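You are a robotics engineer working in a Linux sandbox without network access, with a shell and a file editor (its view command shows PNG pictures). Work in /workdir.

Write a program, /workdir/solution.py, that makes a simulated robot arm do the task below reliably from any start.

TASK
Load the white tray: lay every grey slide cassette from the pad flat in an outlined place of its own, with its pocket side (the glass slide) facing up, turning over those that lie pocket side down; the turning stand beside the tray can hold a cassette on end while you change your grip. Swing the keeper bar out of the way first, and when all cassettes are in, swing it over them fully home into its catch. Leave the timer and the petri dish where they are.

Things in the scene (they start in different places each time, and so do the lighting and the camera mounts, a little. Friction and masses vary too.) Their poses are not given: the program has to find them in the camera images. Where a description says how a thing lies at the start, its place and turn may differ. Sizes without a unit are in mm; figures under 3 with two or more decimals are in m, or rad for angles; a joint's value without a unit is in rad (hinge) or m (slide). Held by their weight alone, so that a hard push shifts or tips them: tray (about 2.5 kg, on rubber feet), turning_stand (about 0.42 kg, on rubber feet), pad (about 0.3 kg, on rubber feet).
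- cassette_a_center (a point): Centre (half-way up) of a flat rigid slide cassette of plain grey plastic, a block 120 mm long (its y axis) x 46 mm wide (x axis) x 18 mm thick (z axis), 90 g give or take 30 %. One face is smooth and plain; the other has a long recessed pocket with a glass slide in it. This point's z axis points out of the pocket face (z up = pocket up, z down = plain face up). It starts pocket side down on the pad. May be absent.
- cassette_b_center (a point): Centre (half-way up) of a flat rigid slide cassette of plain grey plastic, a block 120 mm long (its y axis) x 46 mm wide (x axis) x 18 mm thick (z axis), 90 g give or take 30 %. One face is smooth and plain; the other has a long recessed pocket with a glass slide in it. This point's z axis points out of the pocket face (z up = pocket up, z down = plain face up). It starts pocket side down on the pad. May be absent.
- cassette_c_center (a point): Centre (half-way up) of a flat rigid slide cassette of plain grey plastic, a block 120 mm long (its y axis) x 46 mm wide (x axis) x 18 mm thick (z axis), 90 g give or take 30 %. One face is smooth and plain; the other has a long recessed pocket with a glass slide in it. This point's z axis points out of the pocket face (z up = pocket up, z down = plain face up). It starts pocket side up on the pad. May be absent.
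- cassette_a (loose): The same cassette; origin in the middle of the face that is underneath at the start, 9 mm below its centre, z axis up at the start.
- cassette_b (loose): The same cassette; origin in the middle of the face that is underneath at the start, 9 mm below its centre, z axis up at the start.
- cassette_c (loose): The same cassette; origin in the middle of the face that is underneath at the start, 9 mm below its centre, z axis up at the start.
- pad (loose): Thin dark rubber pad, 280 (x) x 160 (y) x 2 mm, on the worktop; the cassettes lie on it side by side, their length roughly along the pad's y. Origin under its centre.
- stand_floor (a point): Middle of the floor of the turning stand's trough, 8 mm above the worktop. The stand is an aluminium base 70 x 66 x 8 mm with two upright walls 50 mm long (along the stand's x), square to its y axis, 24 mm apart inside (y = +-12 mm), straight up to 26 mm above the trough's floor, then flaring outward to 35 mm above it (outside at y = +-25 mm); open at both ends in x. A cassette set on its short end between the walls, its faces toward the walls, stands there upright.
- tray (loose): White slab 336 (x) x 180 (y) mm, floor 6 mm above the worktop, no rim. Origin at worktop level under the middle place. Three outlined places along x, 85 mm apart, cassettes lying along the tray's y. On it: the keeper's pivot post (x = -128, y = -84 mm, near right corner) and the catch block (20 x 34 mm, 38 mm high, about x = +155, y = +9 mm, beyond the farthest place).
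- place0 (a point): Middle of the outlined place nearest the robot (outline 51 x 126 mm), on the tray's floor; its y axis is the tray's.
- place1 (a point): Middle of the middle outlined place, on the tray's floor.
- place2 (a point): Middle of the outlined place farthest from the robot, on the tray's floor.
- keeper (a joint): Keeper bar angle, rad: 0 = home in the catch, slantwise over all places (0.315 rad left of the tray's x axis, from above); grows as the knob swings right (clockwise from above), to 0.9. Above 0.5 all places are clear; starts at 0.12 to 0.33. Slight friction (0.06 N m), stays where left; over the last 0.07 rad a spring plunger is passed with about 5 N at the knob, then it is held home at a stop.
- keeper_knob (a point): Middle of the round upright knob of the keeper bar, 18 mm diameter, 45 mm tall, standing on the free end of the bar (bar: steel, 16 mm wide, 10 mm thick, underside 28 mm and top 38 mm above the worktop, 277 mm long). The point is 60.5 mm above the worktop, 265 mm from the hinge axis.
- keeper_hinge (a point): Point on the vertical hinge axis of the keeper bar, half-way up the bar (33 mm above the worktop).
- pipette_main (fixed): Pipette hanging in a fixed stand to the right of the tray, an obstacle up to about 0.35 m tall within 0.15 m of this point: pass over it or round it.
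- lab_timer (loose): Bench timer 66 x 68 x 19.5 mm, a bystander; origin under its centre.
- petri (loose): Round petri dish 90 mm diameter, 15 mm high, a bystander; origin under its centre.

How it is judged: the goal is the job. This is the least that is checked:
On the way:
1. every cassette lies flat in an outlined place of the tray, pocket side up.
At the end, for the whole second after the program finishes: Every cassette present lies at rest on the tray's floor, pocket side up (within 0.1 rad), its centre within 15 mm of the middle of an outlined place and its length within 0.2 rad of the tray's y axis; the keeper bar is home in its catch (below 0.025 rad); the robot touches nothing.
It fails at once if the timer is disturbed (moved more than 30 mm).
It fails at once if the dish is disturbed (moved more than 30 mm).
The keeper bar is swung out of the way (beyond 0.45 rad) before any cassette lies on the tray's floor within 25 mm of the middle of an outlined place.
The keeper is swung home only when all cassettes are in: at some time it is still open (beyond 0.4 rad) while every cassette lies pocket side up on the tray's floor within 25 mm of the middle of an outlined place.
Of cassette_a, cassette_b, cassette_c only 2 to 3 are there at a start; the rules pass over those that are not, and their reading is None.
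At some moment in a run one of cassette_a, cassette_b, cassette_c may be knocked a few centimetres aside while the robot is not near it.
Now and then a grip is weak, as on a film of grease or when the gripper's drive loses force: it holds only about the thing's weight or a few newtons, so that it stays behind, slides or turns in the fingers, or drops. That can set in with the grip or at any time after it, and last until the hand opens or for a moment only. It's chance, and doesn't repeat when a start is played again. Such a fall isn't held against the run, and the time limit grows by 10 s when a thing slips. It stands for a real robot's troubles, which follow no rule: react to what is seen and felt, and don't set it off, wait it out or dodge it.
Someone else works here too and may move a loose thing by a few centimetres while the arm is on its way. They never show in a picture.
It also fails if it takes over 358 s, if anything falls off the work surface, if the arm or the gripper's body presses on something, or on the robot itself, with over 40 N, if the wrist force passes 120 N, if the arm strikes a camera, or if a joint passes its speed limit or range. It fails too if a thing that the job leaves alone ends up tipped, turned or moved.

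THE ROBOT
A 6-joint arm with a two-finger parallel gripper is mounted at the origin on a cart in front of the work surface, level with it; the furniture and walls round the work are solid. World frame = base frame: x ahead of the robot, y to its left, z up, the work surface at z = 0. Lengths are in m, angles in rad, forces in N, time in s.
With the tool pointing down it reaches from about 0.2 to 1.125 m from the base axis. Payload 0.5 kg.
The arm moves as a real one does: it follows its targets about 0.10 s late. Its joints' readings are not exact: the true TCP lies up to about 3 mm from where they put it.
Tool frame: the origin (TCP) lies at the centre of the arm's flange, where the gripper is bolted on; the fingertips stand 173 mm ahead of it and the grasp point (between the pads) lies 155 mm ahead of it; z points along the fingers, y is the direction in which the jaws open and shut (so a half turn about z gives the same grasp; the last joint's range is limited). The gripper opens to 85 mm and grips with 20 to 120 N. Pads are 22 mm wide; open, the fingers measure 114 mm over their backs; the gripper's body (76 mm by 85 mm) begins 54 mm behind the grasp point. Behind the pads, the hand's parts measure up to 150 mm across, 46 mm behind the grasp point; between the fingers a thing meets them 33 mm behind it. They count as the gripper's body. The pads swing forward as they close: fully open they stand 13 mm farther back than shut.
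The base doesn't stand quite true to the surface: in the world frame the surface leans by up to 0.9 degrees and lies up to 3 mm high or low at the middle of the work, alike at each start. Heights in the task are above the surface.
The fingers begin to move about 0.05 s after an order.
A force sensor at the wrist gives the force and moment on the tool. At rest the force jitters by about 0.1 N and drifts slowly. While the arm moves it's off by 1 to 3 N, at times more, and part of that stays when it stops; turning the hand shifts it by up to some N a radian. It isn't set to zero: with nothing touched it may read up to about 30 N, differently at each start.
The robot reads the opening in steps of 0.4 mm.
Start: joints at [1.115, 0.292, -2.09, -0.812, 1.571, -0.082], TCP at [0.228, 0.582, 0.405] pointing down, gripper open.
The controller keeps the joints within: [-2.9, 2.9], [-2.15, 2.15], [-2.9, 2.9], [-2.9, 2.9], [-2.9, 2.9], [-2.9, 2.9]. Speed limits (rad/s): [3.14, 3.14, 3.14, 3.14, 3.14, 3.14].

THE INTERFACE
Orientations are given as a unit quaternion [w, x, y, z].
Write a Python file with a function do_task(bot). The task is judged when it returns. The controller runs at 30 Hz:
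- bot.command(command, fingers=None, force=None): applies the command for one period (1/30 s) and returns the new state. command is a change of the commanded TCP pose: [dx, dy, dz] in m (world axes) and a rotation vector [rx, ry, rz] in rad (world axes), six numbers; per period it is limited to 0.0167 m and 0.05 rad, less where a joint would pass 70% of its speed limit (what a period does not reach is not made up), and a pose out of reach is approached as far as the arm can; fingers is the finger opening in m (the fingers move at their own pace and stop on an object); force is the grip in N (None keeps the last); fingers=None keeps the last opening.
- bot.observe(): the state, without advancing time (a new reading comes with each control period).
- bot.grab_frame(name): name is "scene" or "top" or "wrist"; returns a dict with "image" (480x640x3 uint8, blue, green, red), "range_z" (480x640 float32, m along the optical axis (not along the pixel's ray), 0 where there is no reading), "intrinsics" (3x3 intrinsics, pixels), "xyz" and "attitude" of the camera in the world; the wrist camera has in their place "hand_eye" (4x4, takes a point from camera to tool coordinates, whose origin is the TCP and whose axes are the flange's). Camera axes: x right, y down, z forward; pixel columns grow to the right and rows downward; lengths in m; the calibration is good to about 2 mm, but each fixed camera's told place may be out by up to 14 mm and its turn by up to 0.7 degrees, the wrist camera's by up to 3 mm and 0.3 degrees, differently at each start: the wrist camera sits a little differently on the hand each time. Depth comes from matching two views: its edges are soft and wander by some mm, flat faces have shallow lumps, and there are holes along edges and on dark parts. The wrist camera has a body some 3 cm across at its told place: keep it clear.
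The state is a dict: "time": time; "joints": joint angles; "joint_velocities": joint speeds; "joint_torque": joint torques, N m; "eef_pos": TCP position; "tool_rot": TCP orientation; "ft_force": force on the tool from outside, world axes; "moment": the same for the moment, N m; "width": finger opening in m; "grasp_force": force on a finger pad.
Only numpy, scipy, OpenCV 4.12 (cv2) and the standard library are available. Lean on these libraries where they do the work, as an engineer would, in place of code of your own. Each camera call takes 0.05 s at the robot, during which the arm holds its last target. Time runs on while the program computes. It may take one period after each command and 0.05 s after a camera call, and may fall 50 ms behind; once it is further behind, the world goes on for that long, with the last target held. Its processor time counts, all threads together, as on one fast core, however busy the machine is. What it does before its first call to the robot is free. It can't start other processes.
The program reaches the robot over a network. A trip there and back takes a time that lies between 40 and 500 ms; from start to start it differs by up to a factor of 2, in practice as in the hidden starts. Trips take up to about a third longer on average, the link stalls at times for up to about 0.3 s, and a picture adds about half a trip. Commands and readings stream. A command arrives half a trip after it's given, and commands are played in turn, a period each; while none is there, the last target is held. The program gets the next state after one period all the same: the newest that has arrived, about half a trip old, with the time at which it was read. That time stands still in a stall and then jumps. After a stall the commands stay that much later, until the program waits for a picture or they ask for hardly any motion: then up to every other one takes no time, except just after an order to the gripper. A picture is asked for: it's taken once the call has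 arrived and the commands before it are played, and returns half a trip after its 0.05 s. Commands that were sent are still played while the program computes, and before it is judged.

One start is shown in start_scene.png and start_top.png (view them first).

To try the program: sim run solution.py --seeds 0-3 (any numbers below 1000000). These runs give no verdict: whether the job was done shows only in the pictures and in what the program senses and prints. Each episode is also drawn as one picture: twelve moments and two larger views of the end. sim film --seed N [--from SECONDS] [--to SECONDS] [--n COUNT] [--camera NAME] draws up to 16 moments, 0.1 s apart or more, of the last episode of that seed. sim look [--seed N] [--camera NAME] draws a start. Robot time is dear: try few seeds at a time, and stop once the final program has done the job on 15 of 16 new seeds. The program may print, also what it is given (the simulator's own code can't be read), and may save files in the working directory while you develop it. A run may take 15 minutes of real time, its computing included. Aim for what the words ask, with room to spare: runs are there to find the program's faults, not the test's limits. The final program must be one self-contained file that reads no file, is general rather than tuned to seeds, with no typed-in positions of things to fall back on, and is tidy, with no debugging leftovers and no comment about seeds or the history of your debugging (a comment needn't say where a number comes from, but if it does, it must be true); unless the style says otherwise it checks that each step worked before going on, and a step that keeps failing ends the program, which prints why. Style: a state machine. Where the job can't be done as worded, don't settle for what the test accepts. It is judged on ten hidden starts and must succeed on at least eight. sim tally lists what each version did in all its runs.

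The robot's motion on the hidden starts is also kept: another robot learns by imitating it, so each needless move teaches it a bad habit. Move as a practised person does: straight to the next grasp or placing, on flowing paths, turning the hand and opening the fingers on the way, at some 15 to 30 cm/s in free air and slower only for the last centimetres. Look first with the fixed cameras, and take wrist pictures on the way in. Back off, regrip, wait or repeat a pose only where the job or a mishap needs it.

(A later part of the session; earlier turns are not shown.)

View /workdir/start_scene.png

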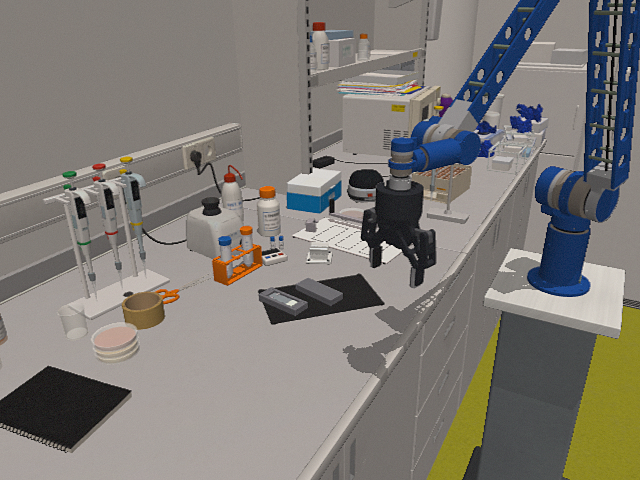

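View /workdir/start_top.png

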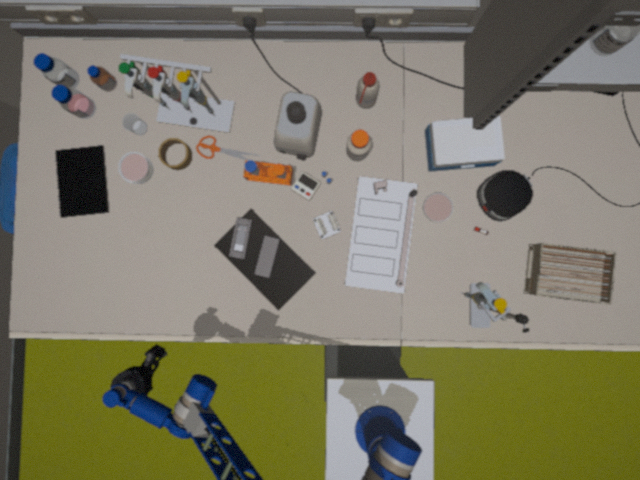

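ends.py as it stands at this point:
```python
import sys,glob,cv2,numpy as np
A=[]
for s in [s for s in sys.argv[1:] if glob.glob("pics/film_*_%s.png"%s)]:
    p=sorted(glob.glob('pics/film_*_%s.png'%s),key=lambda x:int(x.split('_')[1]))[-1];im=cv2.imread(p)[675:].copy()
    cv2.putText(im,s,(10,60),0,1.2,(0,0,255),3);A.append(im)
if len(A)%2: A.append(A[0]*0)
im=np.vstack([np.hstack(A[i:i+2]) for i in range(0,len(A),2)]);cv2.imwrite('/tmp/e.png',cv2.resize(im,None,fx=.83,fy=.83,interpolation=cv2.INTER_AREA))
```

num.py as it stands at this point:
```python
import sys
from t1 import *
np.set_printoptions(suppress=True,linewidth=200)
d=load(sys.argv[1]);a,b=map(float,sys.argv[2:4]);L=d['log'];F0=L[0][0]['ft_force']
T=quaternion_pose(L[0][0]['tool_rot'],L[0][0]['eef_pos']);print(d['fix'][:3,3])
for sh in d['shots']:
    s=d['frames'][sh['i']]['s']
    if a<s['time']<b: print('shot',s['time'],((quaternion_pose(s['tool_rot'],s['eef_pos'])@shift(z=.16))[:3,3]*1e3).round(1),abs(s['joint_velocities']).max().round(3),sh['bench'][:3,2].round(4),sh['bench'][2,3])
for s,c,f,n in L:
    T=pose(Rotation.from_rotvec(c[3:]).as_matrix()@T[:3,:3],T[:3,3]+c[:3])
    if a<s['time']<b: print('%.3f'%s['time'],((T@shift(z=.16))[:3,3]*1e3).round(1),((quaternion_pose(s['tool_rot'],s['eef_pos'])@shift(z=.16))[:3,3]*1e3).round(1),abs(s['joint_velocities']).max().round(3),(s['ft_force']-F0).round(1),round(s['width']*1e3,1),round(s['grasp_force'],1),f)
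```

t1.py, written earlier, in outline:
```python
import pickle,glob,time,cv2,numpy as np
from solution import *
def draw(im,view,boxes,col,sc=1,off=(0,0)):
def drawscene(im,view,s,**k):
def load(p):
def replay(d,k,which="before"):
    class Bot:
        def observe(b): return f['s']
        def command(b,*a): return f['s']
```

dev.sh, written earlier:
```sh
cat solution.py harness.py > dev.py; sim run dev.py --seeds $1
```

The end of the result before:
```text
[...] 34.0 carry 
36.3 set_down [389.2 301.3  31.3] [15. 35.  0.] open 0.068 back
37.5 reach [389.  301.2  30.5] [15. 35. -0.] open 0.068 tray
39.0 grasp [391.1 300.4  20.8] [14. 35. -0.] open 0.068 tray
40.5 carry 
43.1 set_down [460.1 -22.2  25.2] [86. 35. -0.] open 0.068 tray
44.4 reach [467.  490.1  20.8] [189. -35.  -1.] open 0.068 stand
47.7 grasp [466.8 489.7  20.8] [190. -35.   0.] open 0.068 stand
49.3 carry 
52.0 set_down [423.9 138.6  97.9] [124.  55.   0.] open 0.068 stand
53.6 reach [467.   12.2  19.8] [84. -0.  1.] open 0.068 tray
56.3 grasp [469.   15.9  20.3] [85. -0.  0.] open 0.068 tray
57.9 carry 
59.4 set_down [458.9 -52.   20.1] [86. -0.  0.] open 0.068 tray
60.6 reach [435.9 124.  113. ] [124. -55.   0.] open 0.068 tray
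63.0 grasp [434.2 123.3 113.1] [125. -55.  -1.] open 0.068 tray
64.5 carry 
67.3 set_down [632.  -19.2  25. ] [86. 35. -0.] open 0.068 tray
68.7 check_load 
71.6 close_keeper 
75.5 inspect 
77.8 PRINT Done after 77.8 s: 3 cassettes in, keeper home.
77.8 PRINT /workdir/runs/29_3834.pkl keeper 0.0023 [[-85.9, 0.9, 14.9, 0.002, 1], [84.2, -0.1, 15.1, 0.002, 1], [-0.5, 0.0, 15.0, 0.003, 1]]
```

```bash
cd /workdir && awk 'length>120{print NR}' solution.py; sim run solution.py --seeds 300-303 && python3 ends.py 300 301 302 303
```

View /tmp/e.png

```text
seed 300: ran (64.08 s, 2.1 s of it while the program computed)
  peaks (forces smoothed over 0.04 s; joint_speed as a share of its limit): {'wrist_N': 10.02, 'joint_speed': 0.52}; upsets: ['tray was moved 15 mm at 3.8 s']
  printed:
    Done after 62.6 s: 3 cassettes in, keeper home.
seed 301: ran (61.7 s, 2.02 s of it while the program computed)
  peaks (forces smoothed over 0.04 s; joint_speed as a share of its limit): {'wrist_N': 13.54, 'joint_speed': 0.48}; upsets: ['tray was moved 23 mm at 4.1 s']
  printed:
    Done after 60.3 s: 3 cassettes in, keeper home.
seed 302: ran (55.78 s, 1.49 s of it while the program computed)
  peaks (forces smoothed over 0.04 s; joint_speed as a share of its limit): {'wrist_N': 12.24, 'joint_speed': 0.45}; upsets: ['tray was moved 35 mm at 4.0 s']
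  printed:
    Done after 54.3 s: 2 cassettes in, keeper home.
seed 303: ran (45.63 s, 1.57 s of it while the program computed)
  peaks (forces smoothed over 0.04 s; joint_speed as a share of its limit): {'wrist_N': 9.3, 'joint_speed': 0.44}
  printed:
    Done after 44.2 s: 2 cassettes in, keeper home.
seed 300 drawn, picture: /workdir/pics/film_62_300.png
seed 301 drawn, picture: /workdir/pics/film_62_301.png
seed 302 drawn, picture: /workdir/pics/film_62_302.png
seed 303 drawn, picture: /workdir/pics/film_62_303.png
4 run
```

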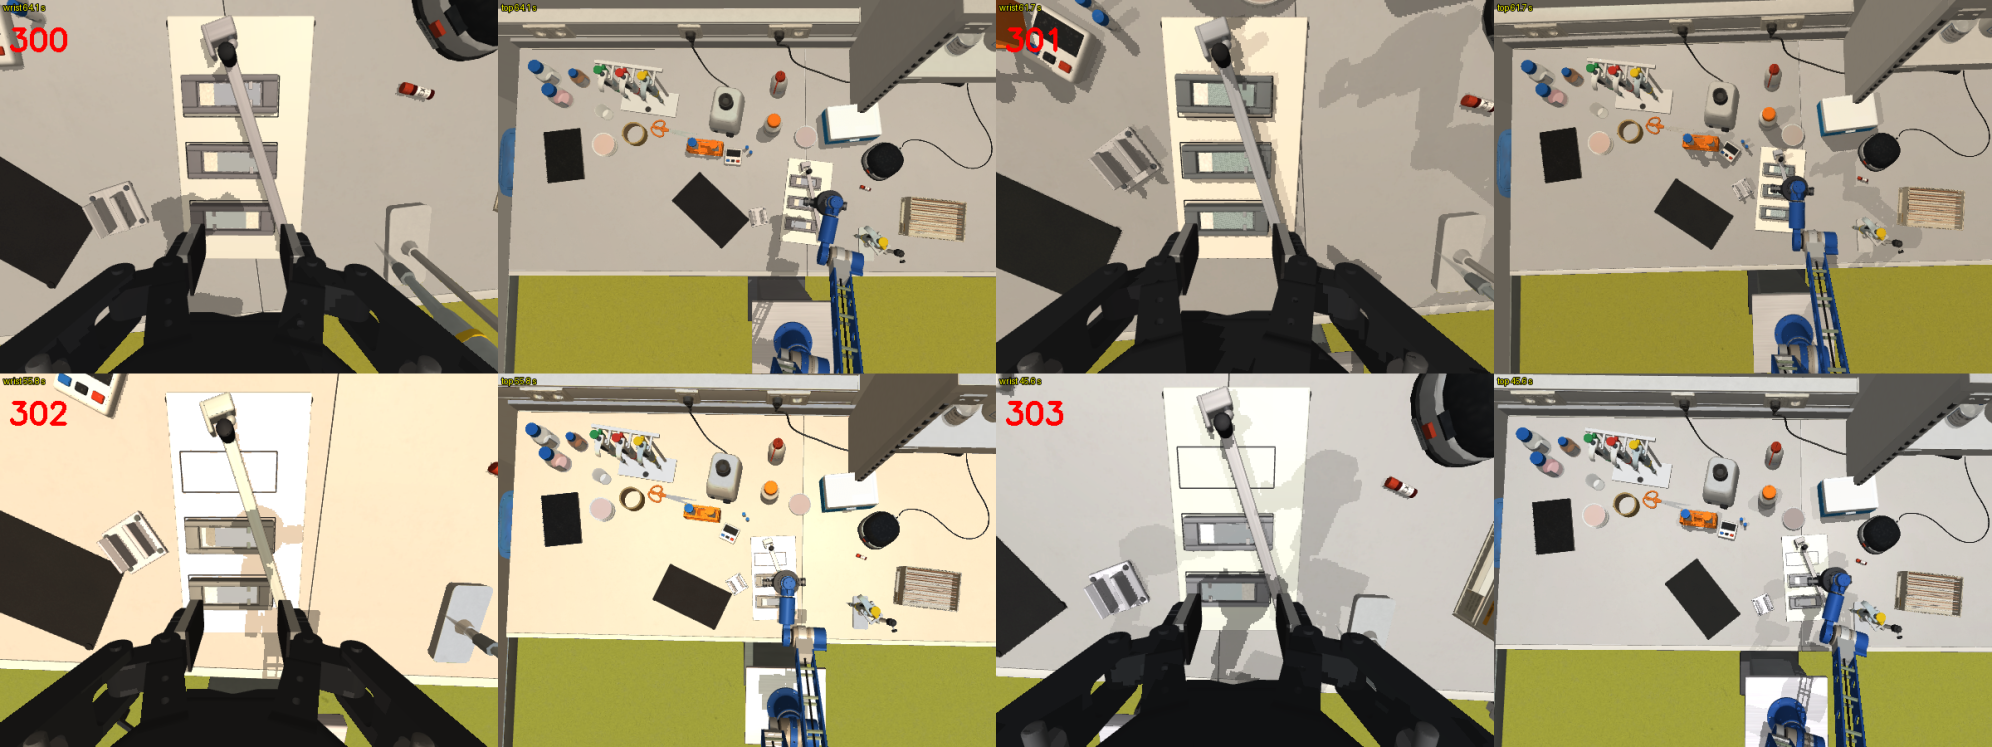

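```bash
cd /workdir && sim run solution.py --seeds 304-307 && python3 ends.py 304 305 306 307
```

View /tmp/e.png

```text
seed 304: ran (65.22 s, 2.09 s of it while the program computed)
  peaks (forces smoothed over 0.04 s; joint_speed as a share of its limit): {'wrist_N': 10.02, 'joint_speed': 0.55}
  printed:
    Done after 63.7 s: 3 cassettes in, keeper home.
seed 305: ran (74.75 s, 2.62 s of it while the program computed)
  peaks (forces smoothed over 0.04 s; joint_speed as a share of its limit): {'wrist_N': 12.12, 'joint_speed': 0.49}; upsets: ['tray was moved 32 mm at 2.9 s', 'cassette_a knocked at 35.7 s']
  printed:
    Done after 73.3 s: 3 cassettes in, keeper home.
seed 306: ran (64.05 s, 1.92 s of it while the program computed)
  peaks (forces smoothed over 0.04 s; joint_speed as a share of its limit): {'wrist_N': 12.02, 'joint_speed': 0.51}; upsets: ['tray was moved 31 mm at 3.2 s']
  printed:
    Done after 62.6 s: 3 cassettes in, keeper home.
seed 307: ran (70.03 s, 2.17 s of it while the program computed)
  peaks (forces smoothed over 0.04 s; joint_speed as a share of its limit): {'wrist_N': 12.88, 'joint_speed': 0.48}
  printed:
    40.5 s, carry: the cassette slipped out of the jaws
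    61.6 s, inspect: the cassettes are in, the keeper still stands at 0.578 rad
    Done after 68.6 s: 3 cassettes in, keeper home.
seed 304 drawn, picture: /workdir/pics/film_66_304.png
seed 305 drawn, picture: /workdir/pics/film_66_305.png
seed 306 drawn, picture: /workdir/pics/film_66_306.png
seed 307 drawn, picture: /workdir/pics/film_66_307.png
4 run
```

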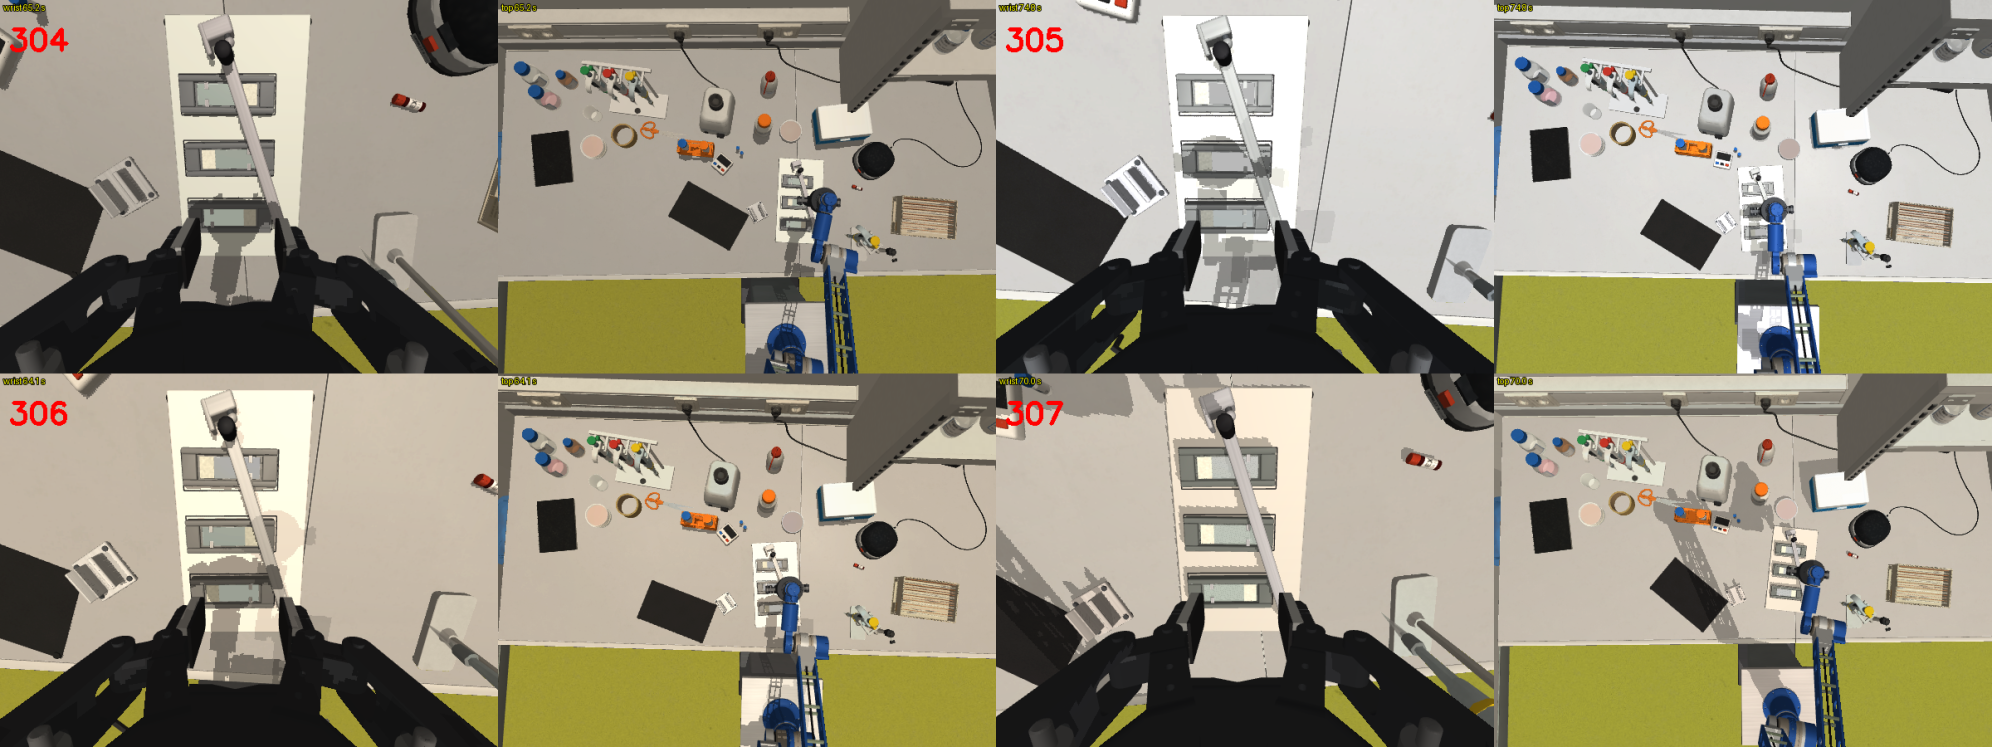

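```bash
cd /workdir && sim run solution.py --seeds 308-311 && python3 ends.py 308 309 310 311
```

View /tmp/e.png

```text
seed 308: ran (103.88 s, 3.23 s of it while the program computed)
  peaks (forces smoothed over 0.04 s; joint_speed as a share of its limit): {'wrist_N': 32.71, 'joint_speed': 0.48}; upsets: ['tray was moved 21 mm at 3.4 s', 'cassette_a knocked at 53.6 s']
  printed:
    54.2 s, inspect: a cassette is not in its place
    63.7 s, nudge: the cassettes lie otherwise than thought
    69.5 s, carry: the cassette turned in the jaws, or its target moved or is taken
    78.6 s, carry: the cassette turned in the jaws, or its target moved or is taken
    Done after 102.4 s: 2 cassettes in, keeper home.
seed 309: ran (107.98 s, 2.83 s of it while the program computed)
  peaks (forces smoothed over 0.04 s; joint_speed as a share of its limit): {'wrist_N': 20.35, 'joint_speed': 0.45}; upsets: ['cassette_a knocked at 63.3 s']
  printed:
    63.9 s, inspect: a cassette is not in its place
    72.5 s, reach: the cassette needs another grip
    77.4 s, carry: the cassette turned in the jaws, or its target moved or is taken
    Done after 106.5 s: 3 cassettes in, keeper home.
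seed 310: ran (68.03 s, 2.05 s of it while the program computed)
  peaks (forces smoothed over 0.04 s; joint_speed as a share of its limit): {'wrist_N': 12.18, 'joint_speed': 0.45}
  printed:
    22.4 s, carry: the cassette slipped out of the jaws
    Done after 66.6 s: 3 cassettes in, keeper home.
seed 311: ran (66.73 s, 1.97 s of it while the program computed)
  peaks (forces smoothed over 0.04 s; joint_speed as a share of its limit): {'wrist_N': 12.47, 'joint_speed': 0.47}; upsets: ['cassette_a knocked at 37.4 s']
  printed:
    44.2 s, inspect: a cassette is not in its place
    Done after 65.3 s: 2 cassettes in, keeper home.
seed 308 drawn, picture: /workdir/pics/film_70_308.png
seed 309 drawn, picture: /workdir/pics/film_70_309.png
seed 310 drawn, picture: /workdir/pics/film_70_310.png
seed 311 drawn, picture: /workdir/pics/film_70_311.png
4 run
```

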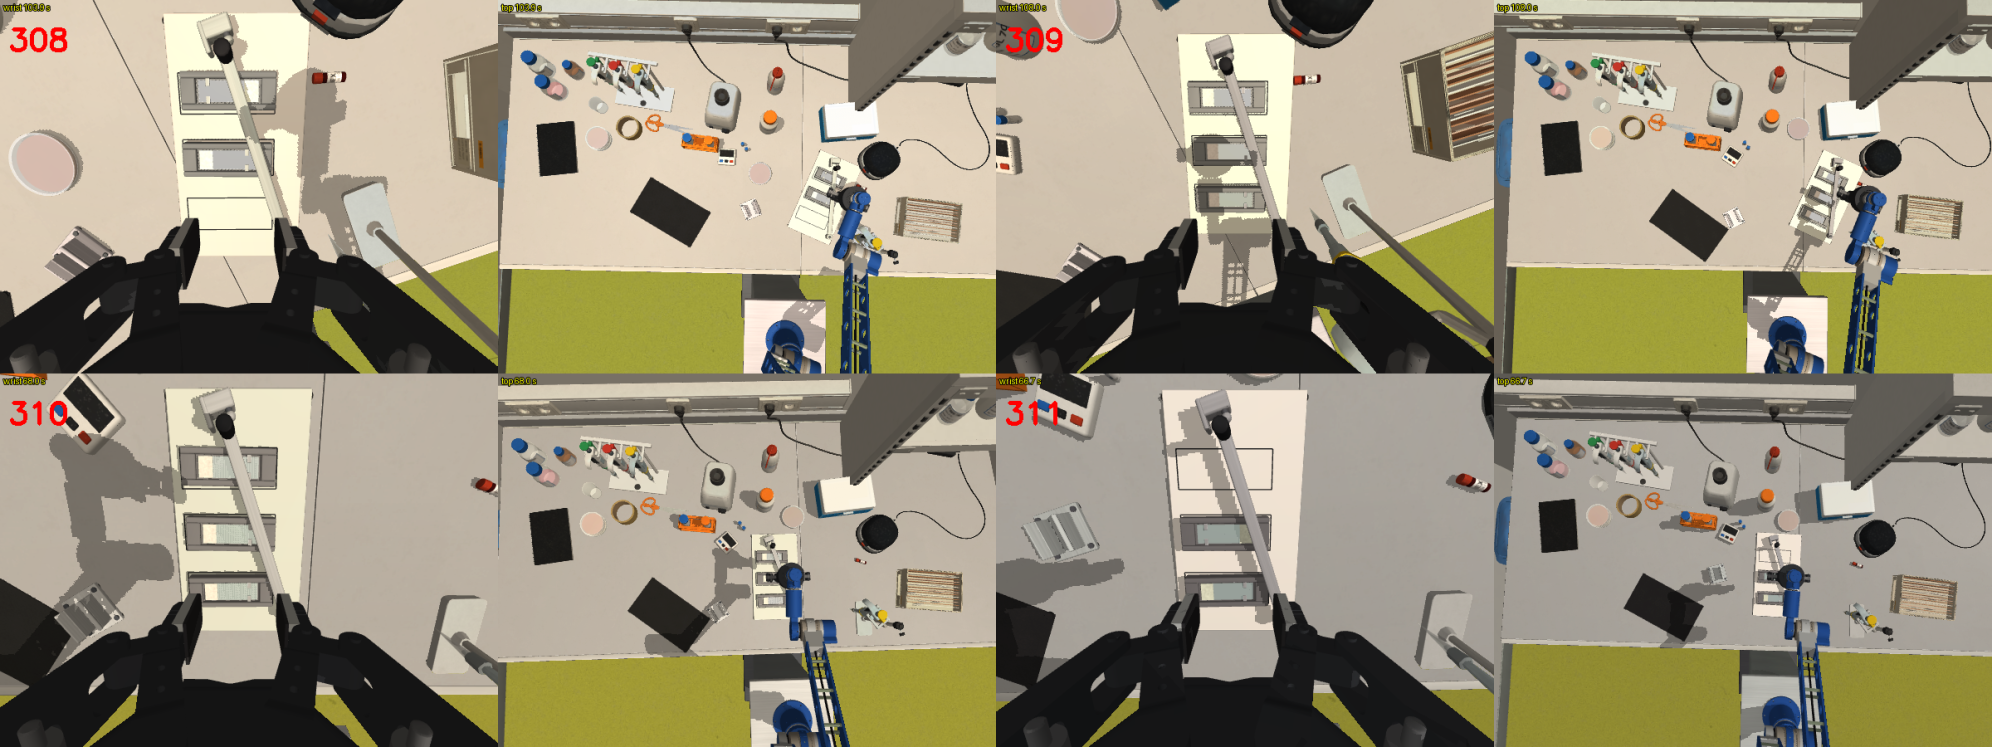

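```bash
cd /workdir && sim tally | tail -6; sim film --seed 308 --from 53 --to 90 --n 16 --camera top
```

```bash
cd /workdir && sh dev.sh 309; python3 show.py runs/30_* | tail -32
```

```text
version 13, solution.py: 7 runs, on seeds 100-105,107; peak wrist force 29 N, highest fall 1 mm, largest shift of a thing to be left alone 8 mm
version 14, dev.py: 1 runs, on seeds 104; peak wrist force 27 N, highest fall 0 mm, largest shift of a thing to be left alone 0 mm
version 15, dev.py: 1 runs, on seeds 104; peak wrist force 12 N, highest fall 0 mm, largest shift of a thing to be left alone 0 mm
version 16, solution.py: 12 runs, on seeds 200-211; peak wrist force 14 N, highest fall 0 mm, largest shift of a thing to be left alone 98 mm
version 17, dev.py: 1 runs, on seeds 210; peak wrist force 12 N, highest fall 4 mm, largest shift of a thing to be left alone 1 mm
version 18, solution.py as it stands: 12 runs, on seeds 300-311; peak wrist force 33 N, highest fall 5 mm, largest shift of a thing to be left alone 1 mm
picture: /workdir/pics/part_6_308.png
```

```text
seed 309: stopped at 112.31 s: the program stopped with an error, or used up its computing time (112.31 s, 3.51 s of it while the program computed)
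  peaks (forces smoothed over 0.04 s; joint_speed as a share of its limit): {'wrist_N': 18.16, 'joint_speed': 0.49}; upsets: ['cassette_a knocked at 63.8 s']
  printed:
    Traceback (most recent call last):
      File "/workdir/dev.py", line 1345, in run
        state = getattr(self, state)()
      File "/workdir/dev.py", line 1640, in w
        return f()
      File "/workdir/dev.py", line 1462, in inspect
        raise Mishap(f"the cassettes are in, the keeper still stands at {scene.keeper:.3f} rad", "close_keeper")
    program.Mishap: the cassettes are in, the keeper still stands at 0.573 rad
    
    During handling of the above exception, another exception occurred:
    
    Traceback (most recent call last):
      File "/workdir/dev.py", line 1643, in do_task
        try: job.run()
             ~~~~~~~^^
      File "/workdir/dev.py", line 1347, in run
        print(f"{self.arm.state['time']:.1f} s, {state}: {mishap}")
        ~~~~~^^^^^^^^^^^^^^^^^^^^^^^^^^^^^^^^^^^^^^^^^^^^^^^^^^^^^^
      File "/workdir/dev.py", line 1613, in pr
        def pr(*a): ev('trace','%.1f PRINT %s'%(job.arm.state['time'],' '.join(map(str,a))));_bi.print(*a)
                    ~~^^^^^^^^^^^^^^^^^^^^^^^^^^^^^^^^^^^^^^^^^^^^^^^^^^^^^^^^^^^^^^^^^^^^^^
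      File "/workdir/dev.py", line 1612, in ev
        def ev(*a): out.write(_pk.dumps(a))
                    ~~~~~~~~~^^^^^^^^^^^^^^
    OSError: [Errno 27] File too large
    
    During handling of the above exception, another exception occurred:
    
    Traceback (most recent call last):
      File "/workdir/dev.py", line 1644, in do_task
        except Exception: print(traceback.format_exc())
                          ~~~~~^^^^^^^^^^^^^^^^^^^^^^^^
      File "/workdir/dev.py", line 1613, in pr
        def pr(*a): ev('trace','%.1f PRINT %s'%(job.arm.state['time'],' '.join(map(str,a))));_bi.print(*a)
                    ~~^^^^^^^^^^^^^^^^^^^^^^^^^^^^^^^^^^^^^^^^^^^^^^^^^^^^^^^^^^^^^^^^^^^^^^
      File "/workdir/dev.py", line 1612, in ev
        def ev(*a): out.write(_pk.dumps(a))
                    ~~~~~~~~~^^^^^^^^^^^^^^
    OSError: [Errno 27] File too large
    64.4 s, inspect: a cassette is not in its place
    72.6 s, reach: the cassette is not where it was
    79.6 s, carry: the cassette turned in the jaws, or its target moved or is taken
seed 309 drawn, picture: /workdir/pics/film_71_309.png
1 run
40.7 grasp [468.2 392.7  20.8] [171. -35.   0.] open 0.068 stand
42.2 carry 
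45.0 set_down [456.2 225.3  97.7] [117.  55.  -0.] open 0.068 stand
46.5 reach [464.7 208.6 113. ] [117. -55.   0.] open 0.068 tray
49.6 grasp [463.6 207.9 113.5] [117. -55.  -1.] open 0.068 tray
51.2 carry 
53.9 set_down [623.7  -2.8  26.3] [87. 35. -0.] open 0.068 tray
55.4 check_load 
58.3 close_keeper 
62.1 inspect 
64.4 PRINT 64.4 s, inspect: a cassette is not in its place
64.4 open_keeper 
69.7 reach [592.5  26.7  20. ] [-92.   0.   1.] open 0.068 tray
72.6 PRINT 72.6 s, reach: the cassette is not where it was
72.6 search 
74.2 reach [ 469.3 -102.2   20. ] [-114.    0.    1.] open 0.068 tray
76.0 grasp [481.1 -78.   21.2] [-114.  -35.   -2.] open 0.068 tray
77.9 carry 
79.6 PRINT 79.6 s, carry: the cassette turned in the jaws, or its target moved or is taken
79.6 carry 
82.0 set_down [465.4 210.2  94.1] [-63.  49.   0.] open 0.068 stand
83.6 open_keeper 
89.5 reach [625.3 -95.3  24.7] [-113.  -45.   -1.] open 0.068 tray
93.2 grasp [625.3 -94.2  24.9] [-114.  -45.    0.] open 0.068 tray
94.8 carry 
96.3 set_down [ 642.5 -130.2   23.6] [-114.  -45.   -0.] open 0.068 tray
97.8 reach [465.1 210.7  96. ] [-63.  55.   0.] open 0.068 tray
100.8 grasp [468.9 213.5  95.3] [-63.  55.  -1.] open 0.068 tray
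102.5 carry 
105.3 set_down [480.4 -77.4  25.5] [-114.  -35.   -0.] open 0.068 tray
106.6 check_load 
109.9 inspect
```

View /workdir/pics/part_6_308.png

```bash
cd /workdir && python3 num.py runs/30_* 60.3 62.4 | awk 'NR%2==0'; echo; python3 num.py runs/30_* 67.3 70 | awk 'NR%2==0'; echo; python3 num.py runs/23_* 73 75.4 | awk 'NR%2==0'; python3 - <<'E'
from t1 import *
for r in (30,23,28,29,26,25,24,22):
    d=load(glob.glob('runs/%d_*'%r)[0]);print(r,[(d['frames'][s['i']]['state'][:4],(s['after']['tray'][:2,3]*1e3).round().tolist(),round(yaw_of(s['after']['tray']),3)) for s in d['shots'] if d['frames'][s['i']]['state'] in('open_keeper','check_load','inspect')])
E
```

```bash
cd /workdir && for s in 200 201 202 203 204 205 206 207 208 209 210 211; do sim film --seed $s --n 2 --camera top; done
```

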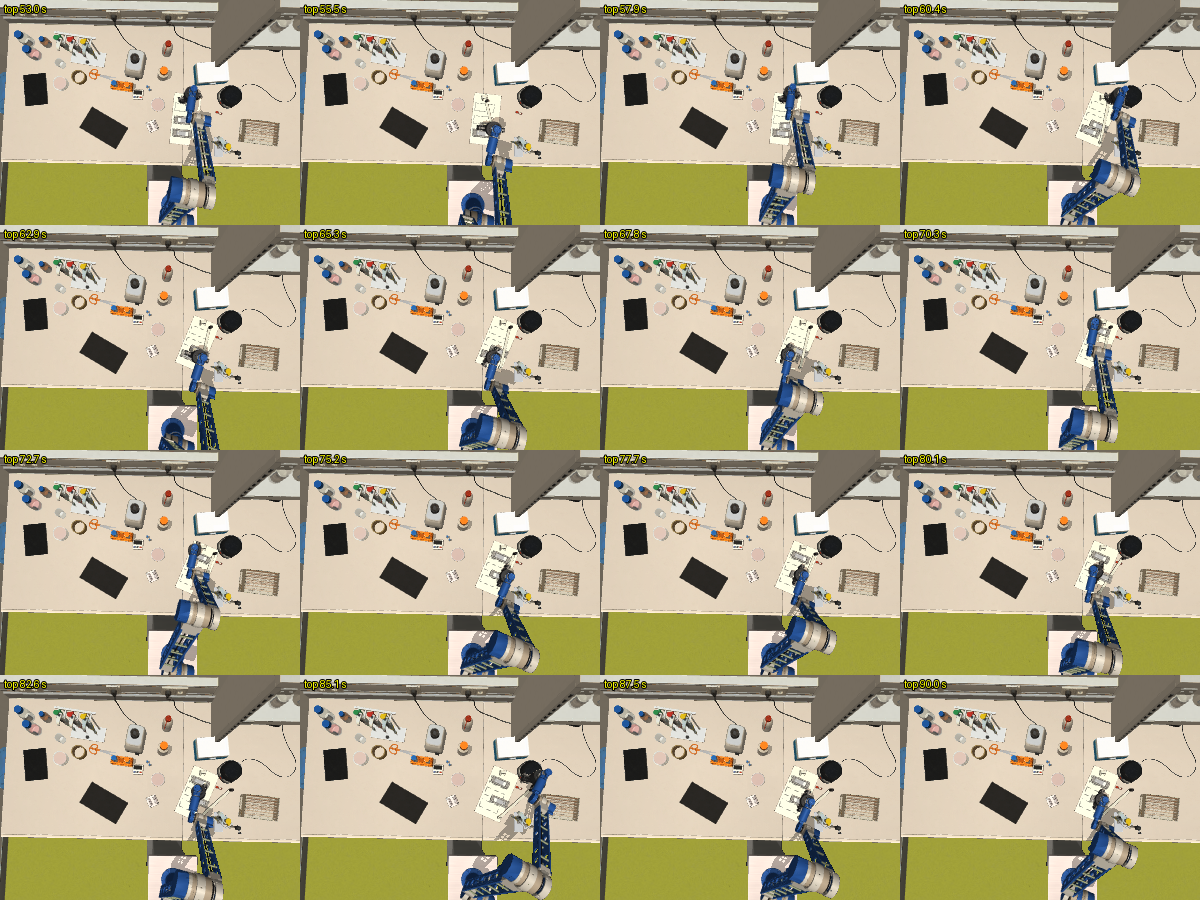

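```text
60.317 [ 662.5 -177.    69.6] [ 656.1 -202.2   69.8] 0.112 [ 0.8 -0.2  0.3] 19.3 0.2 None
60.383 [ 664.4 -167.5   69.8] [ 657.3 -198.1   69.8] 0.185 [ 0.3 -0.3  0.5] 19.3 0.2 None
60.442 [ 665.9 -157.8   69.9] [ 659.1 -192.    69.8] 0.231 [ 2.  -1.2  0.5] 19.3 0.2 None
60.508 [ 667.1 -148.1   70.1] [ 661.4 -182.7   69.6] 0.262 [ 1.  -0.3  1. ] 19.3 0.2 None
60.583 [ 667.9 -138.3   70.3] [ 663.8 -170.9   69.1] 0.275 [ 0.5  0.4 -0.1] 19.3 0.1 None
60.650 [ 668.4 -128.6   70.4] [ 665.4 -160.3   68.5] 0.274 [0.7 0.9 0. ] 19.3 0.1 None
60.717 [ 668.5 -118.8   70.4] [ 666.6 -149.9   67.7] 0.277 [1.3 1.1 0.3] 19.3 0.1 None
60.792 [ 668.2 -109.1   70. ] [ 667.3 -138.4   66.8] 0.277 [0.6 0.5 0.2] 19.3 0.1 None
60.842 [667.6 -99.6  68.8] [ 667.7 -131.    67.1] 0.277 [ 0.3  0.3 -0.7] 19.3 0.1 None
60.908 [666.8 -90.9  67.1] [ 668.  -121.2   67.7] 0.277 [ 0.5  0.4 -0.6] 19.3 0.1 None
60.967 [666.  -83.9  65.4] [ 668.2 -112.7   68.4] 0.264 [-0.3 -0.1 -0.6] 19.3 0.1 None
61.050 [665.3 -79.   64.1] [ 668.  -102.2   68.7] 0.241 [ 0.5  0.1 -0.1] 19.3 0.1 None
61.117 [664.8 -75.7  63.2] [667.8 -94.2  68.2] 0.23 [ 0.5 -0.2  0.4] 19.3 0.1 None
61.167 [664.3 -73.1  62.5] [667.3 -88.4  67.3] 0.203 [0.8 1.  0.5] 19.3 0.1 None
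61.250 [663.8 -70.6  61.8] [666.2 -80.6  65.8] 0.14 [-0.3  1.2  0.6] 19.3 0.1 None
61.317 [663.3 -68.   61.2] [665.6 -76.4  65. ] 0.106 [0.5 0.7 0.2] 19.3 0.1 None
61.383 [662.8 -65.5  60.5] [665.2 -73.6  64.4] 0.084 [0.9 1.2 0.2] 19.3 0.1 None
61.450 [662.3 -63.   59.8] [664.8 -71.2  63.9] 0.074 [0.4 0.5 0.8] 19.3 0.1 None
61.517 [661.7 -60.5  59.2] [664.4 -69.   63.4] 0.077 [0.4 0.7 0.7] 19.3 0.1 None
61.583 [661.1 -58.   58.5] [664.  -66.7  62.9] 0.074 [1.  1.  0.6] 19.3 0.1 None
61.650 [660.5 -55.5  58. ] [663.7 -65.4  62.6] 0.1 [-0.  -4.2  3.2] 19.7 2.3 None
61.708 [659.9 -53.3  57.5] [663.6 -65.   62.5] 0.085 [-0.6 -8.2  5.5] 19.7 4.2 None
61.783 [659.4 -51.6  57.2] [663.4 -63.5  62.2] 0.091 [-1.  -8.   7.3] 19.7 3.7 None
61.850 [659.2 -50.7  57. ] [662.9 -60.5  61.6] 0.078 [ 0.6 -4.4  4.8] 19.7 2.2 None
61.917 [659.1 -50.3  56.9] [662.1 -56.8  60.7] 0.08 [ 1.6 -1.5  1.6] 19.7 0.9 None
61.983 [659.1 -50.3  56.9] [660.6 -53.   59.6] 0.068 [ 0.6  0.7 -0.2] 19.3 0.0 None
62.050 [659.1 -50.3  56.9] [659.8 -51.   59.1] 0.057 [ 0.4 -3.6  0.7] 19.7 2.2 None
62.125 [659.1 -50.3  56.9] [659.7 -51.   59.1] 0.01 [ 0.3 -4.5  1.5] 19.7 2.6 None
62.183 [659.1 -50.3  56.9] [659.7 -51.   59. ] 0.007 [-0.2 -4.5  1.4] 19.7 2.5 None
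62.250 [659.1 -50.3  56.9] [659.7 -51.   59.1] 0.003 [ 0.  -4.4  1.4] 19.7 2.5 None
62.317 [659.1 -50.3  56.9] [659.7 -50.2  58.9] 0.048 [ 1.   1.8 -0.2] 23.2 0.0 None
62.383 [659.1 -50.3  56.9] [659.5 -49.4  58.8] 0.015 [0.6 0.8 0.1] 32.7 0.0 None

67.342 [659.6 -51.1  55.5] [661.8 -51.1  57.1] 0.013 [0.4 0.6 0.1] 41.4 0.0 None
67.408 [659.6 -51.1  55.5] [661.4 -51.   56.9] 0.017 [0.9 0.7 0.1] 31.9 0.0 None
67.458 [659.6 -51.1  55.5] [661.1 -50.9  56.7] 0.007 [0.5 0.7 0.1] 24.0 0.0 None
67.542 [659.6 -51.1  55.5] [661.1 -51.4  56.7] 0.013 [ 1.1 -5.  -0.4] 17.3 24.8 None
67.608 [659.6 -51.1  55.5] [661.1 -51.4  56.7] 0.009 [ 1.2 -4.3 -0.5] 17.3 24.7 None
67.675 [659.6 -51.1  55.5] [661.1 -51.5  56.7] 0.008 [ 1.5 -4.1 -0.3] 17.3 24.8 None
67.742 [659.7 -51.3  55.5] [661.2 -51.5  56.8] 0.004 [ 1.4 -4.1 -0.4] 17.3 24.8 None
67.808 [659.9 -52.   55.7] [661.2 -51.5  56.8] 0.002 [ 1.3 -4.2 -0.3] 17.3 24.8 None
67.875 [660.3 -53.4  56. ] [660.9 -50.9  56.6] 0.019 [ 1.1 -0.2  1.2] 19.3 0.5 None
67.933 [660.8 -55.5  56.5] [660.9 -50.8  56.6] 0.031 [ 1.4 -0.8  1.1] 19.7 0.7 None
68.008 [661.4 -58.   57.1] [660.9 -50.8  56.6] 0.02 [ 1.3 -0.8  0.8] 19.7 1.0 None
68.075 [662.  -60.5  57.8] [660.9 -50.8  56.6] 0.041 [ 1.7 -1.8  0.8] 19.7 1.3 None
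68.142 [662.6 -63.   58.4] [660.8 -50.9  56.5] 0.062 [3.3 0.3 0.9] 19.7 0.7 None
68.217 [663.2 -65.5  59.1] [658.9 -52.2  55.9] 0.073 [1.  1.2 0.3] 19.3 0.0 None
68.267 [663.7 -68.   59.8] [658.7 -53.9  55.9] 0.091 [ 0.5  2.3 -1.4] 19.3 0.8 None
68.342 [664.3 -71.   60.6] [658.8 -54.9  56.1] 0.099 [ 0.2 10.1 -5.5] 19.7 4.6 None
68.408 [665.1 -75.3  61.8] [658.7 -56.7  56.3] 0.073 [-0.2  8.3 -7.7] 19.7 3.6 None
68.475 [666.  -81.7  63.4] [658.7 -59.2  56.6] 0.068 [-0.3  7.9 -7.3] 19.7 3.6 None
68.492 [667.1 -89.9  65.5] [658.8 -59.8  56.7] 0.081 [-0.5  8.4 -7.4] 19.7 3.6 None
68.608 [668.1 -99.1  67.4] [659.2 -65.1  57.5] 0.121 [-1.1  9.1 -7.8] 19.7 3.7 None
68.675 [ 668.7 -108.7   68.7] [659.7 -69.7  58.4] 0.122 [-1.6  8.1 -7. ] 19.7 3.6 None
68.750 [ 669.  -118.4   69.1] [660.6 -75.1  59.4] 0.175 [-1.5  8.9 -7.9] 19.7 3.8 None
68.800 [ 668.9 -128.2   69.1] [661.  -79.7  60.2] 0.218 [-1.6  8.9 -8.5] 19.7 3.9 None
68.875 [ 668.5 -138.    69. ] [662.1 -89.1  62. ] 0.258 [-1.   9.2 -7.3] 19.7 3.7 None
68.950 [ 667.7 -147.7   68.9] [663.3 -99.9  63.9] 0.275 [-0.6  9.1 -6.8] 19.7 3.6 None
69.008 [ 666.6 -157.4   68.7] [ 664.1 -108.6   65.3] 0.278 [-0.2  8.  -6.2] 19.7 3.6 None
69.075 [ 665.1 -167.1   68.6] [ 664.7 -118.5   66.1] 0.281 [-0.1  9.  -7.3] 19.7 3.5 None
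69.142 [ 663.2 -176.7   68.5] [ 664.6 -128.3   66.2] 0.278 [ 0.8  8.9 -7.5] 19.7 3.5 None
69.200 [ 661.1 -186.    68.3] [ 664.2 -136.8   66.1] 0.274 [ 1.7  8.5 -7.5] 19.7 3.6 None
69.275 [ 659.  -194.1   68.2] [ 663.2 -147.7   66. ] 0.275 [ 2.2  8.5 -7.6] 19.7 3.6 None
69.342 [ 657.4 -199.8   68.2] [ 662.  -157.4   65.9] 0.276 [ 2.8  8.8 -8.2] 19.7 3.5 None
69.408 [ 656.5 -202.6   68.1] [ 660.4 -167.    65.8] 0.275 [ 2.   8.6 -8. ] 19.7 3.5 None
69.475 [ 656.3 -203.5   68.1] [ 658.5 -176.4   65.7] 0.251 [ 1.8  8.1 -7.4] 19.7 3.5 None
69.542 [ 656.3 -203.5   68.1] [ 656.5 -184.8   65.7] 0.202 [ 1.9  7.1 -7.6] 19.7 3.3 None
69.608 [ 656.3 -203.5   68.1] [ 655.  -191.3   65.8] 0.13 [ 2.2  7.  -6.9] 19.7 3.2 None
69.675 [ 656.3 -203.5   68.1] [ 654.4 -194.1   65.8] 0.07 [ 4.9  8.1 -7.9] 19.7 3.7 None
69.742 [ 656.3 -203.5   68.1] [ 654.3 -197.2   66.4] 0.049 [ 0.2  3.1 -1.5] 19.7 0.9 None
69.808 [ 656.3 -203.5   68.1] [ 655.  -199.9   67.2] 0.035 [ 1.2  1.4 -0.4] 19.3 0.0 None
69.867 [ 656.3 -203.5   68.1] [ 655.8 -201.5   67.9] 0.029 [0.8 1.1 0.2] 22.1 0.0 None
69.942 [ 656.3 -203.5   68.1] [ 656.3 -202.6   68.3] 0.013 [0.7 1.1 0.1] 32.7 0.0 None

73.017 [651.1  -7.2  55.9] [653.6  -7.   57.8] 0.015 [ 0.7 -0.4  0.3] 41.4 0.0 None
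73.083 [651.1  -7.2  55.9] [653.   -7.   57.5] 0.013 [ 0.6 -0.2  0.1] 31.9 0.0 None
73.150 [651.1  -7.2  55.9] [652.5  -6.9  57.2] 0.007 [ 0.5 -0.2  0.1] 21.7 0.0 None
73.217 [651.1  -7.2  55.9] [652.5  -6.9  57.2] 0.008 [0.5 0.6 2.1] 17.3 24.3 None
73.283 [651.1  -7.2  55.9] [652.5  -6.9  57.2] 0.002 [ 1.1 -0.2  2. ] 17.3 24.3 0.0195
73.350 [651.1  -7.3  56. ] [652.4  -6.9  57.2] 0.002 [ 1.2 -0.1  2.2] 17.3 24.4 None
73.417 [651.2  -7.7  56.1] [652.4  -6.9  57.2] 0.005 [ 1.2 -0.2  2.4] 17.3 24.4 None
73.483 [651.4  -8.8  56.3] [652.3  -6.9  57.1] 0.016 [0.7 0.1 0.5] 18.9 0.0 None
73.550 [651.8 -10.6  56.8] [651.6  -6.8  56.7] 0.009 [ 0.9 -0.1  0.4] 19.3 0.0 None
73.617 [652.3 -12.9  57.4] [651.5  -6.8  56.7] 0.011 [0.8 0.2 0. ] 19.3 0.0 None
73.675 [652.8 -15.4  58.1] [651.5  -6.8  56.7] 0.03 [ 0.6 -0.   0.2] 19.3 0.0 None
73.742 [653.3 -17.9  58.8] [651.5  -6.6  56.7] 0.048 [ 0.9 -0.1  0.2] 19.3 0.0 None
73.817 [653.8 -20.4  59.5] [651.1  -7.2  56.5] 0.064 [0.8 0.1 0.2] 19.3 0.0 None
73.875 [654.2 -22.9  60.2] [650.4  -8.8  56.2] 0.081 [1.5 1.  0.4] 19.3 0.7 None
73.950 [654.7 -25.6  60.9] [650.5  -9.8  56.1] 0.079 [1.3 8.5 0.1] 19.7 3.7 None
74.008 [655.2 -29.2  61.9] [650.6 -10.7  56.2] 0.079 [ 1.5 11.4 -0.8] 19.7 5.6 None
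74.083 [655.9 -34.6  63.3] [650.9 -13.1  56.3] 0.079 [ 3.9  7.7 -4.5] 19.7 3.8 None
74.142 [656.6 -42.   65.3] [651.4 -16.3  56.7] 0.086 [ 2.   3.4 -0.2] 19.7 1.3 None
74.200 [657.3 -50.9  67.3] [651.8 -20.5  57. ] 0.105 [0.1 1.2 0.7] 19.7 0.1 None
74.283 [657.7 -60.5  68.9] [652.5 -27.6  57.8] 0.156 [ 0.3  0.9 -0.2] 19.3 0.1 None
74.350 [657.8 -70.1  69.7] [653.7 -34.7  60. ] 0.208 [ 1.3  0.7 -0. ] 19.3 0.1 None
74.392 [657.5 -79.9  69.8] [654.7 -39.8  61.8] 0.238 [ 1.5  0.1 -0. ] 19.3 0.2 None
74.483 [656.8 -89.6  69.7] [656.7 -52.7  66.2] 0.277 [0.8 0.1 0.2] 19.3 0.1 None
74.550 [655.8 -99.4  69.6] [657.7 -62.8  68.7] 0.283 [ 0.8 -0.1  0.5] 19.3 0.1 None
74.617 [ 654.5 -109.    69.5] [658.  -72.9  70. ] 0.29 [ 2.1 -0.6  0.2] 19.3 0.1 None
74.683 [ 652.7 -118.7   69.4] [657.7 -82.9  70.5] 0.29 [ 1.8 -0.7  0.5] 19.3 0.1 None
74.750 [ 650.6 -128.2   69.3] [656.9 -92.8  70.8] 0.294 [ 1.2 -0.4 -0.6] 19.3 0.1 None
74.792 [ 648.2 -137.7   69.1] [656.3 -99.   70.9] 0.296 [ 1.  -0.7 -0.5] 19.3 0.1 None
74.883 [ 645.7 -146.3   69. ] [ 654.4 -112.4   71.1] 0.292 [ 1.2 -1.1 -0.3] 19.3 0.1 None
74.942 [ 643.6 -153.    69. ] [ 652.9 -120.8   71. ] 0.291 [ 0.7  0.1 -0.6] 19.3 0.1 None
75.017 [ 642.3 -156.9   68.9] [ 650.8 -131.7   71. ] 0.289 [ 0.7 -0.4 -0.7] 19.3 0.1 None
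75.075 [ 641.8 -158.4   68.9] [ 649.2 -140.    71. ] 0.274 [ 0.9 -0.4  0.7] 19.3 0.1 None
75.150 [ 641.7 -158.6   68.9] [ 647.1 -149.4   71. ] 0.214 [ 0.8 -0.   0.3] 19.3 0.1 None
75.217 [ 641.7 -158.6   68.9] [ 645.7 -155.6   71.1] 0.14 [ 0.6 -0.4  0. ] 19.3 0.1 None
75.283 [ 641.7 -158.6   68.9] [ 644.9 -159.    71.1] 0.071 [ 1.3 -0.9  0.2] 19.3 0.1 None
30 [('open', [535.0, -42.0], np.float64(-0.049)), ('chec', [536.0, -42.0], np.float64(-0.053)), ('insp', [535.0, -41.0], np.float64(-0.051)), ('open', [536.0, -42.0], np.float64(-0.05)), ('open', [546.0, -137.0], np.float64(-0.416)), ('chec', [546.0, -137.0], np.float64(-0.421))]
23 [('open', [528.0, 7.0], np.float64(-0.091)), ('chec', [527.0, 7.0], np.float64(-0.088)), ('insp', [528.0, 7.0], np.float64(-0.084)), ('open', [528.0, 7.0], np.float64(-0.088)), ('chec', [527.0, 6.0], np.float64(-0.086)), ('insp', [528.0, 6.0], np.float64(-0.085))]
28 [('open', [526.0, 67.0], np.float64(-0.107)), ('chec', [526.0, 66.0], np.float64(-0.104)), ('insp', [526.0, 68.0], np.float64(-0.107))]
29 [('open', [544.0, -58.0], np.float64(-0.064)), ('chec', [544.0, -58.0], np.float64(-0.068)), ('insp', [545.0, -57.0], np.float64(-0.067))]
26 [('open', [537.0, 59.0], np.float64(0.037)), ('chec', [537.0, 60.0], np.float64(0.033)), ('insp', [537.0, 61.0], np.float64(0.033))]
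25 [('open', [551.0, 53.0], np.float64(-0.082)), ('chec', [551.0, 52.0], np.float64(-0.083)), ('insp', [551.0, 53.0], np.float64(-0.082))]
24 [('open', [543.0, 13.0], np.float64(0.017)), ('chec', [542.0, 12.0], np.float64(0.021)), ('insp', [543.0, 13.0], np.float64(0.022))]
22 [('open', [542.0, -63.0], np.float64(-0.061)), ('chec', [542.0, -63.0], np.float64(-0.063)), ('insp', [541.0, -62.0], np.float64(-0.061))]
```

```text
picture: /workdir/pics/part_7_200.png
picture: /workdir/pics/part_8_201.png
picture: /workdir/pics/part_9_202.png
picture: /workdir/pics/part_10_203.png
picture: /workdir/pics/part_11_204.png
picture: /workdir/pics/part_12_205.png
picture: /workdir/pics/part_13_206.png
picture: /workdir/pics/part_14_207.png
picture: /workdir/pics/part_15_208.png
picture: /workdir/pics/part_16_209.png
picture: /workdir/pics/part_17_210.png
picture: /workdir/pics/part_18_211.png
```

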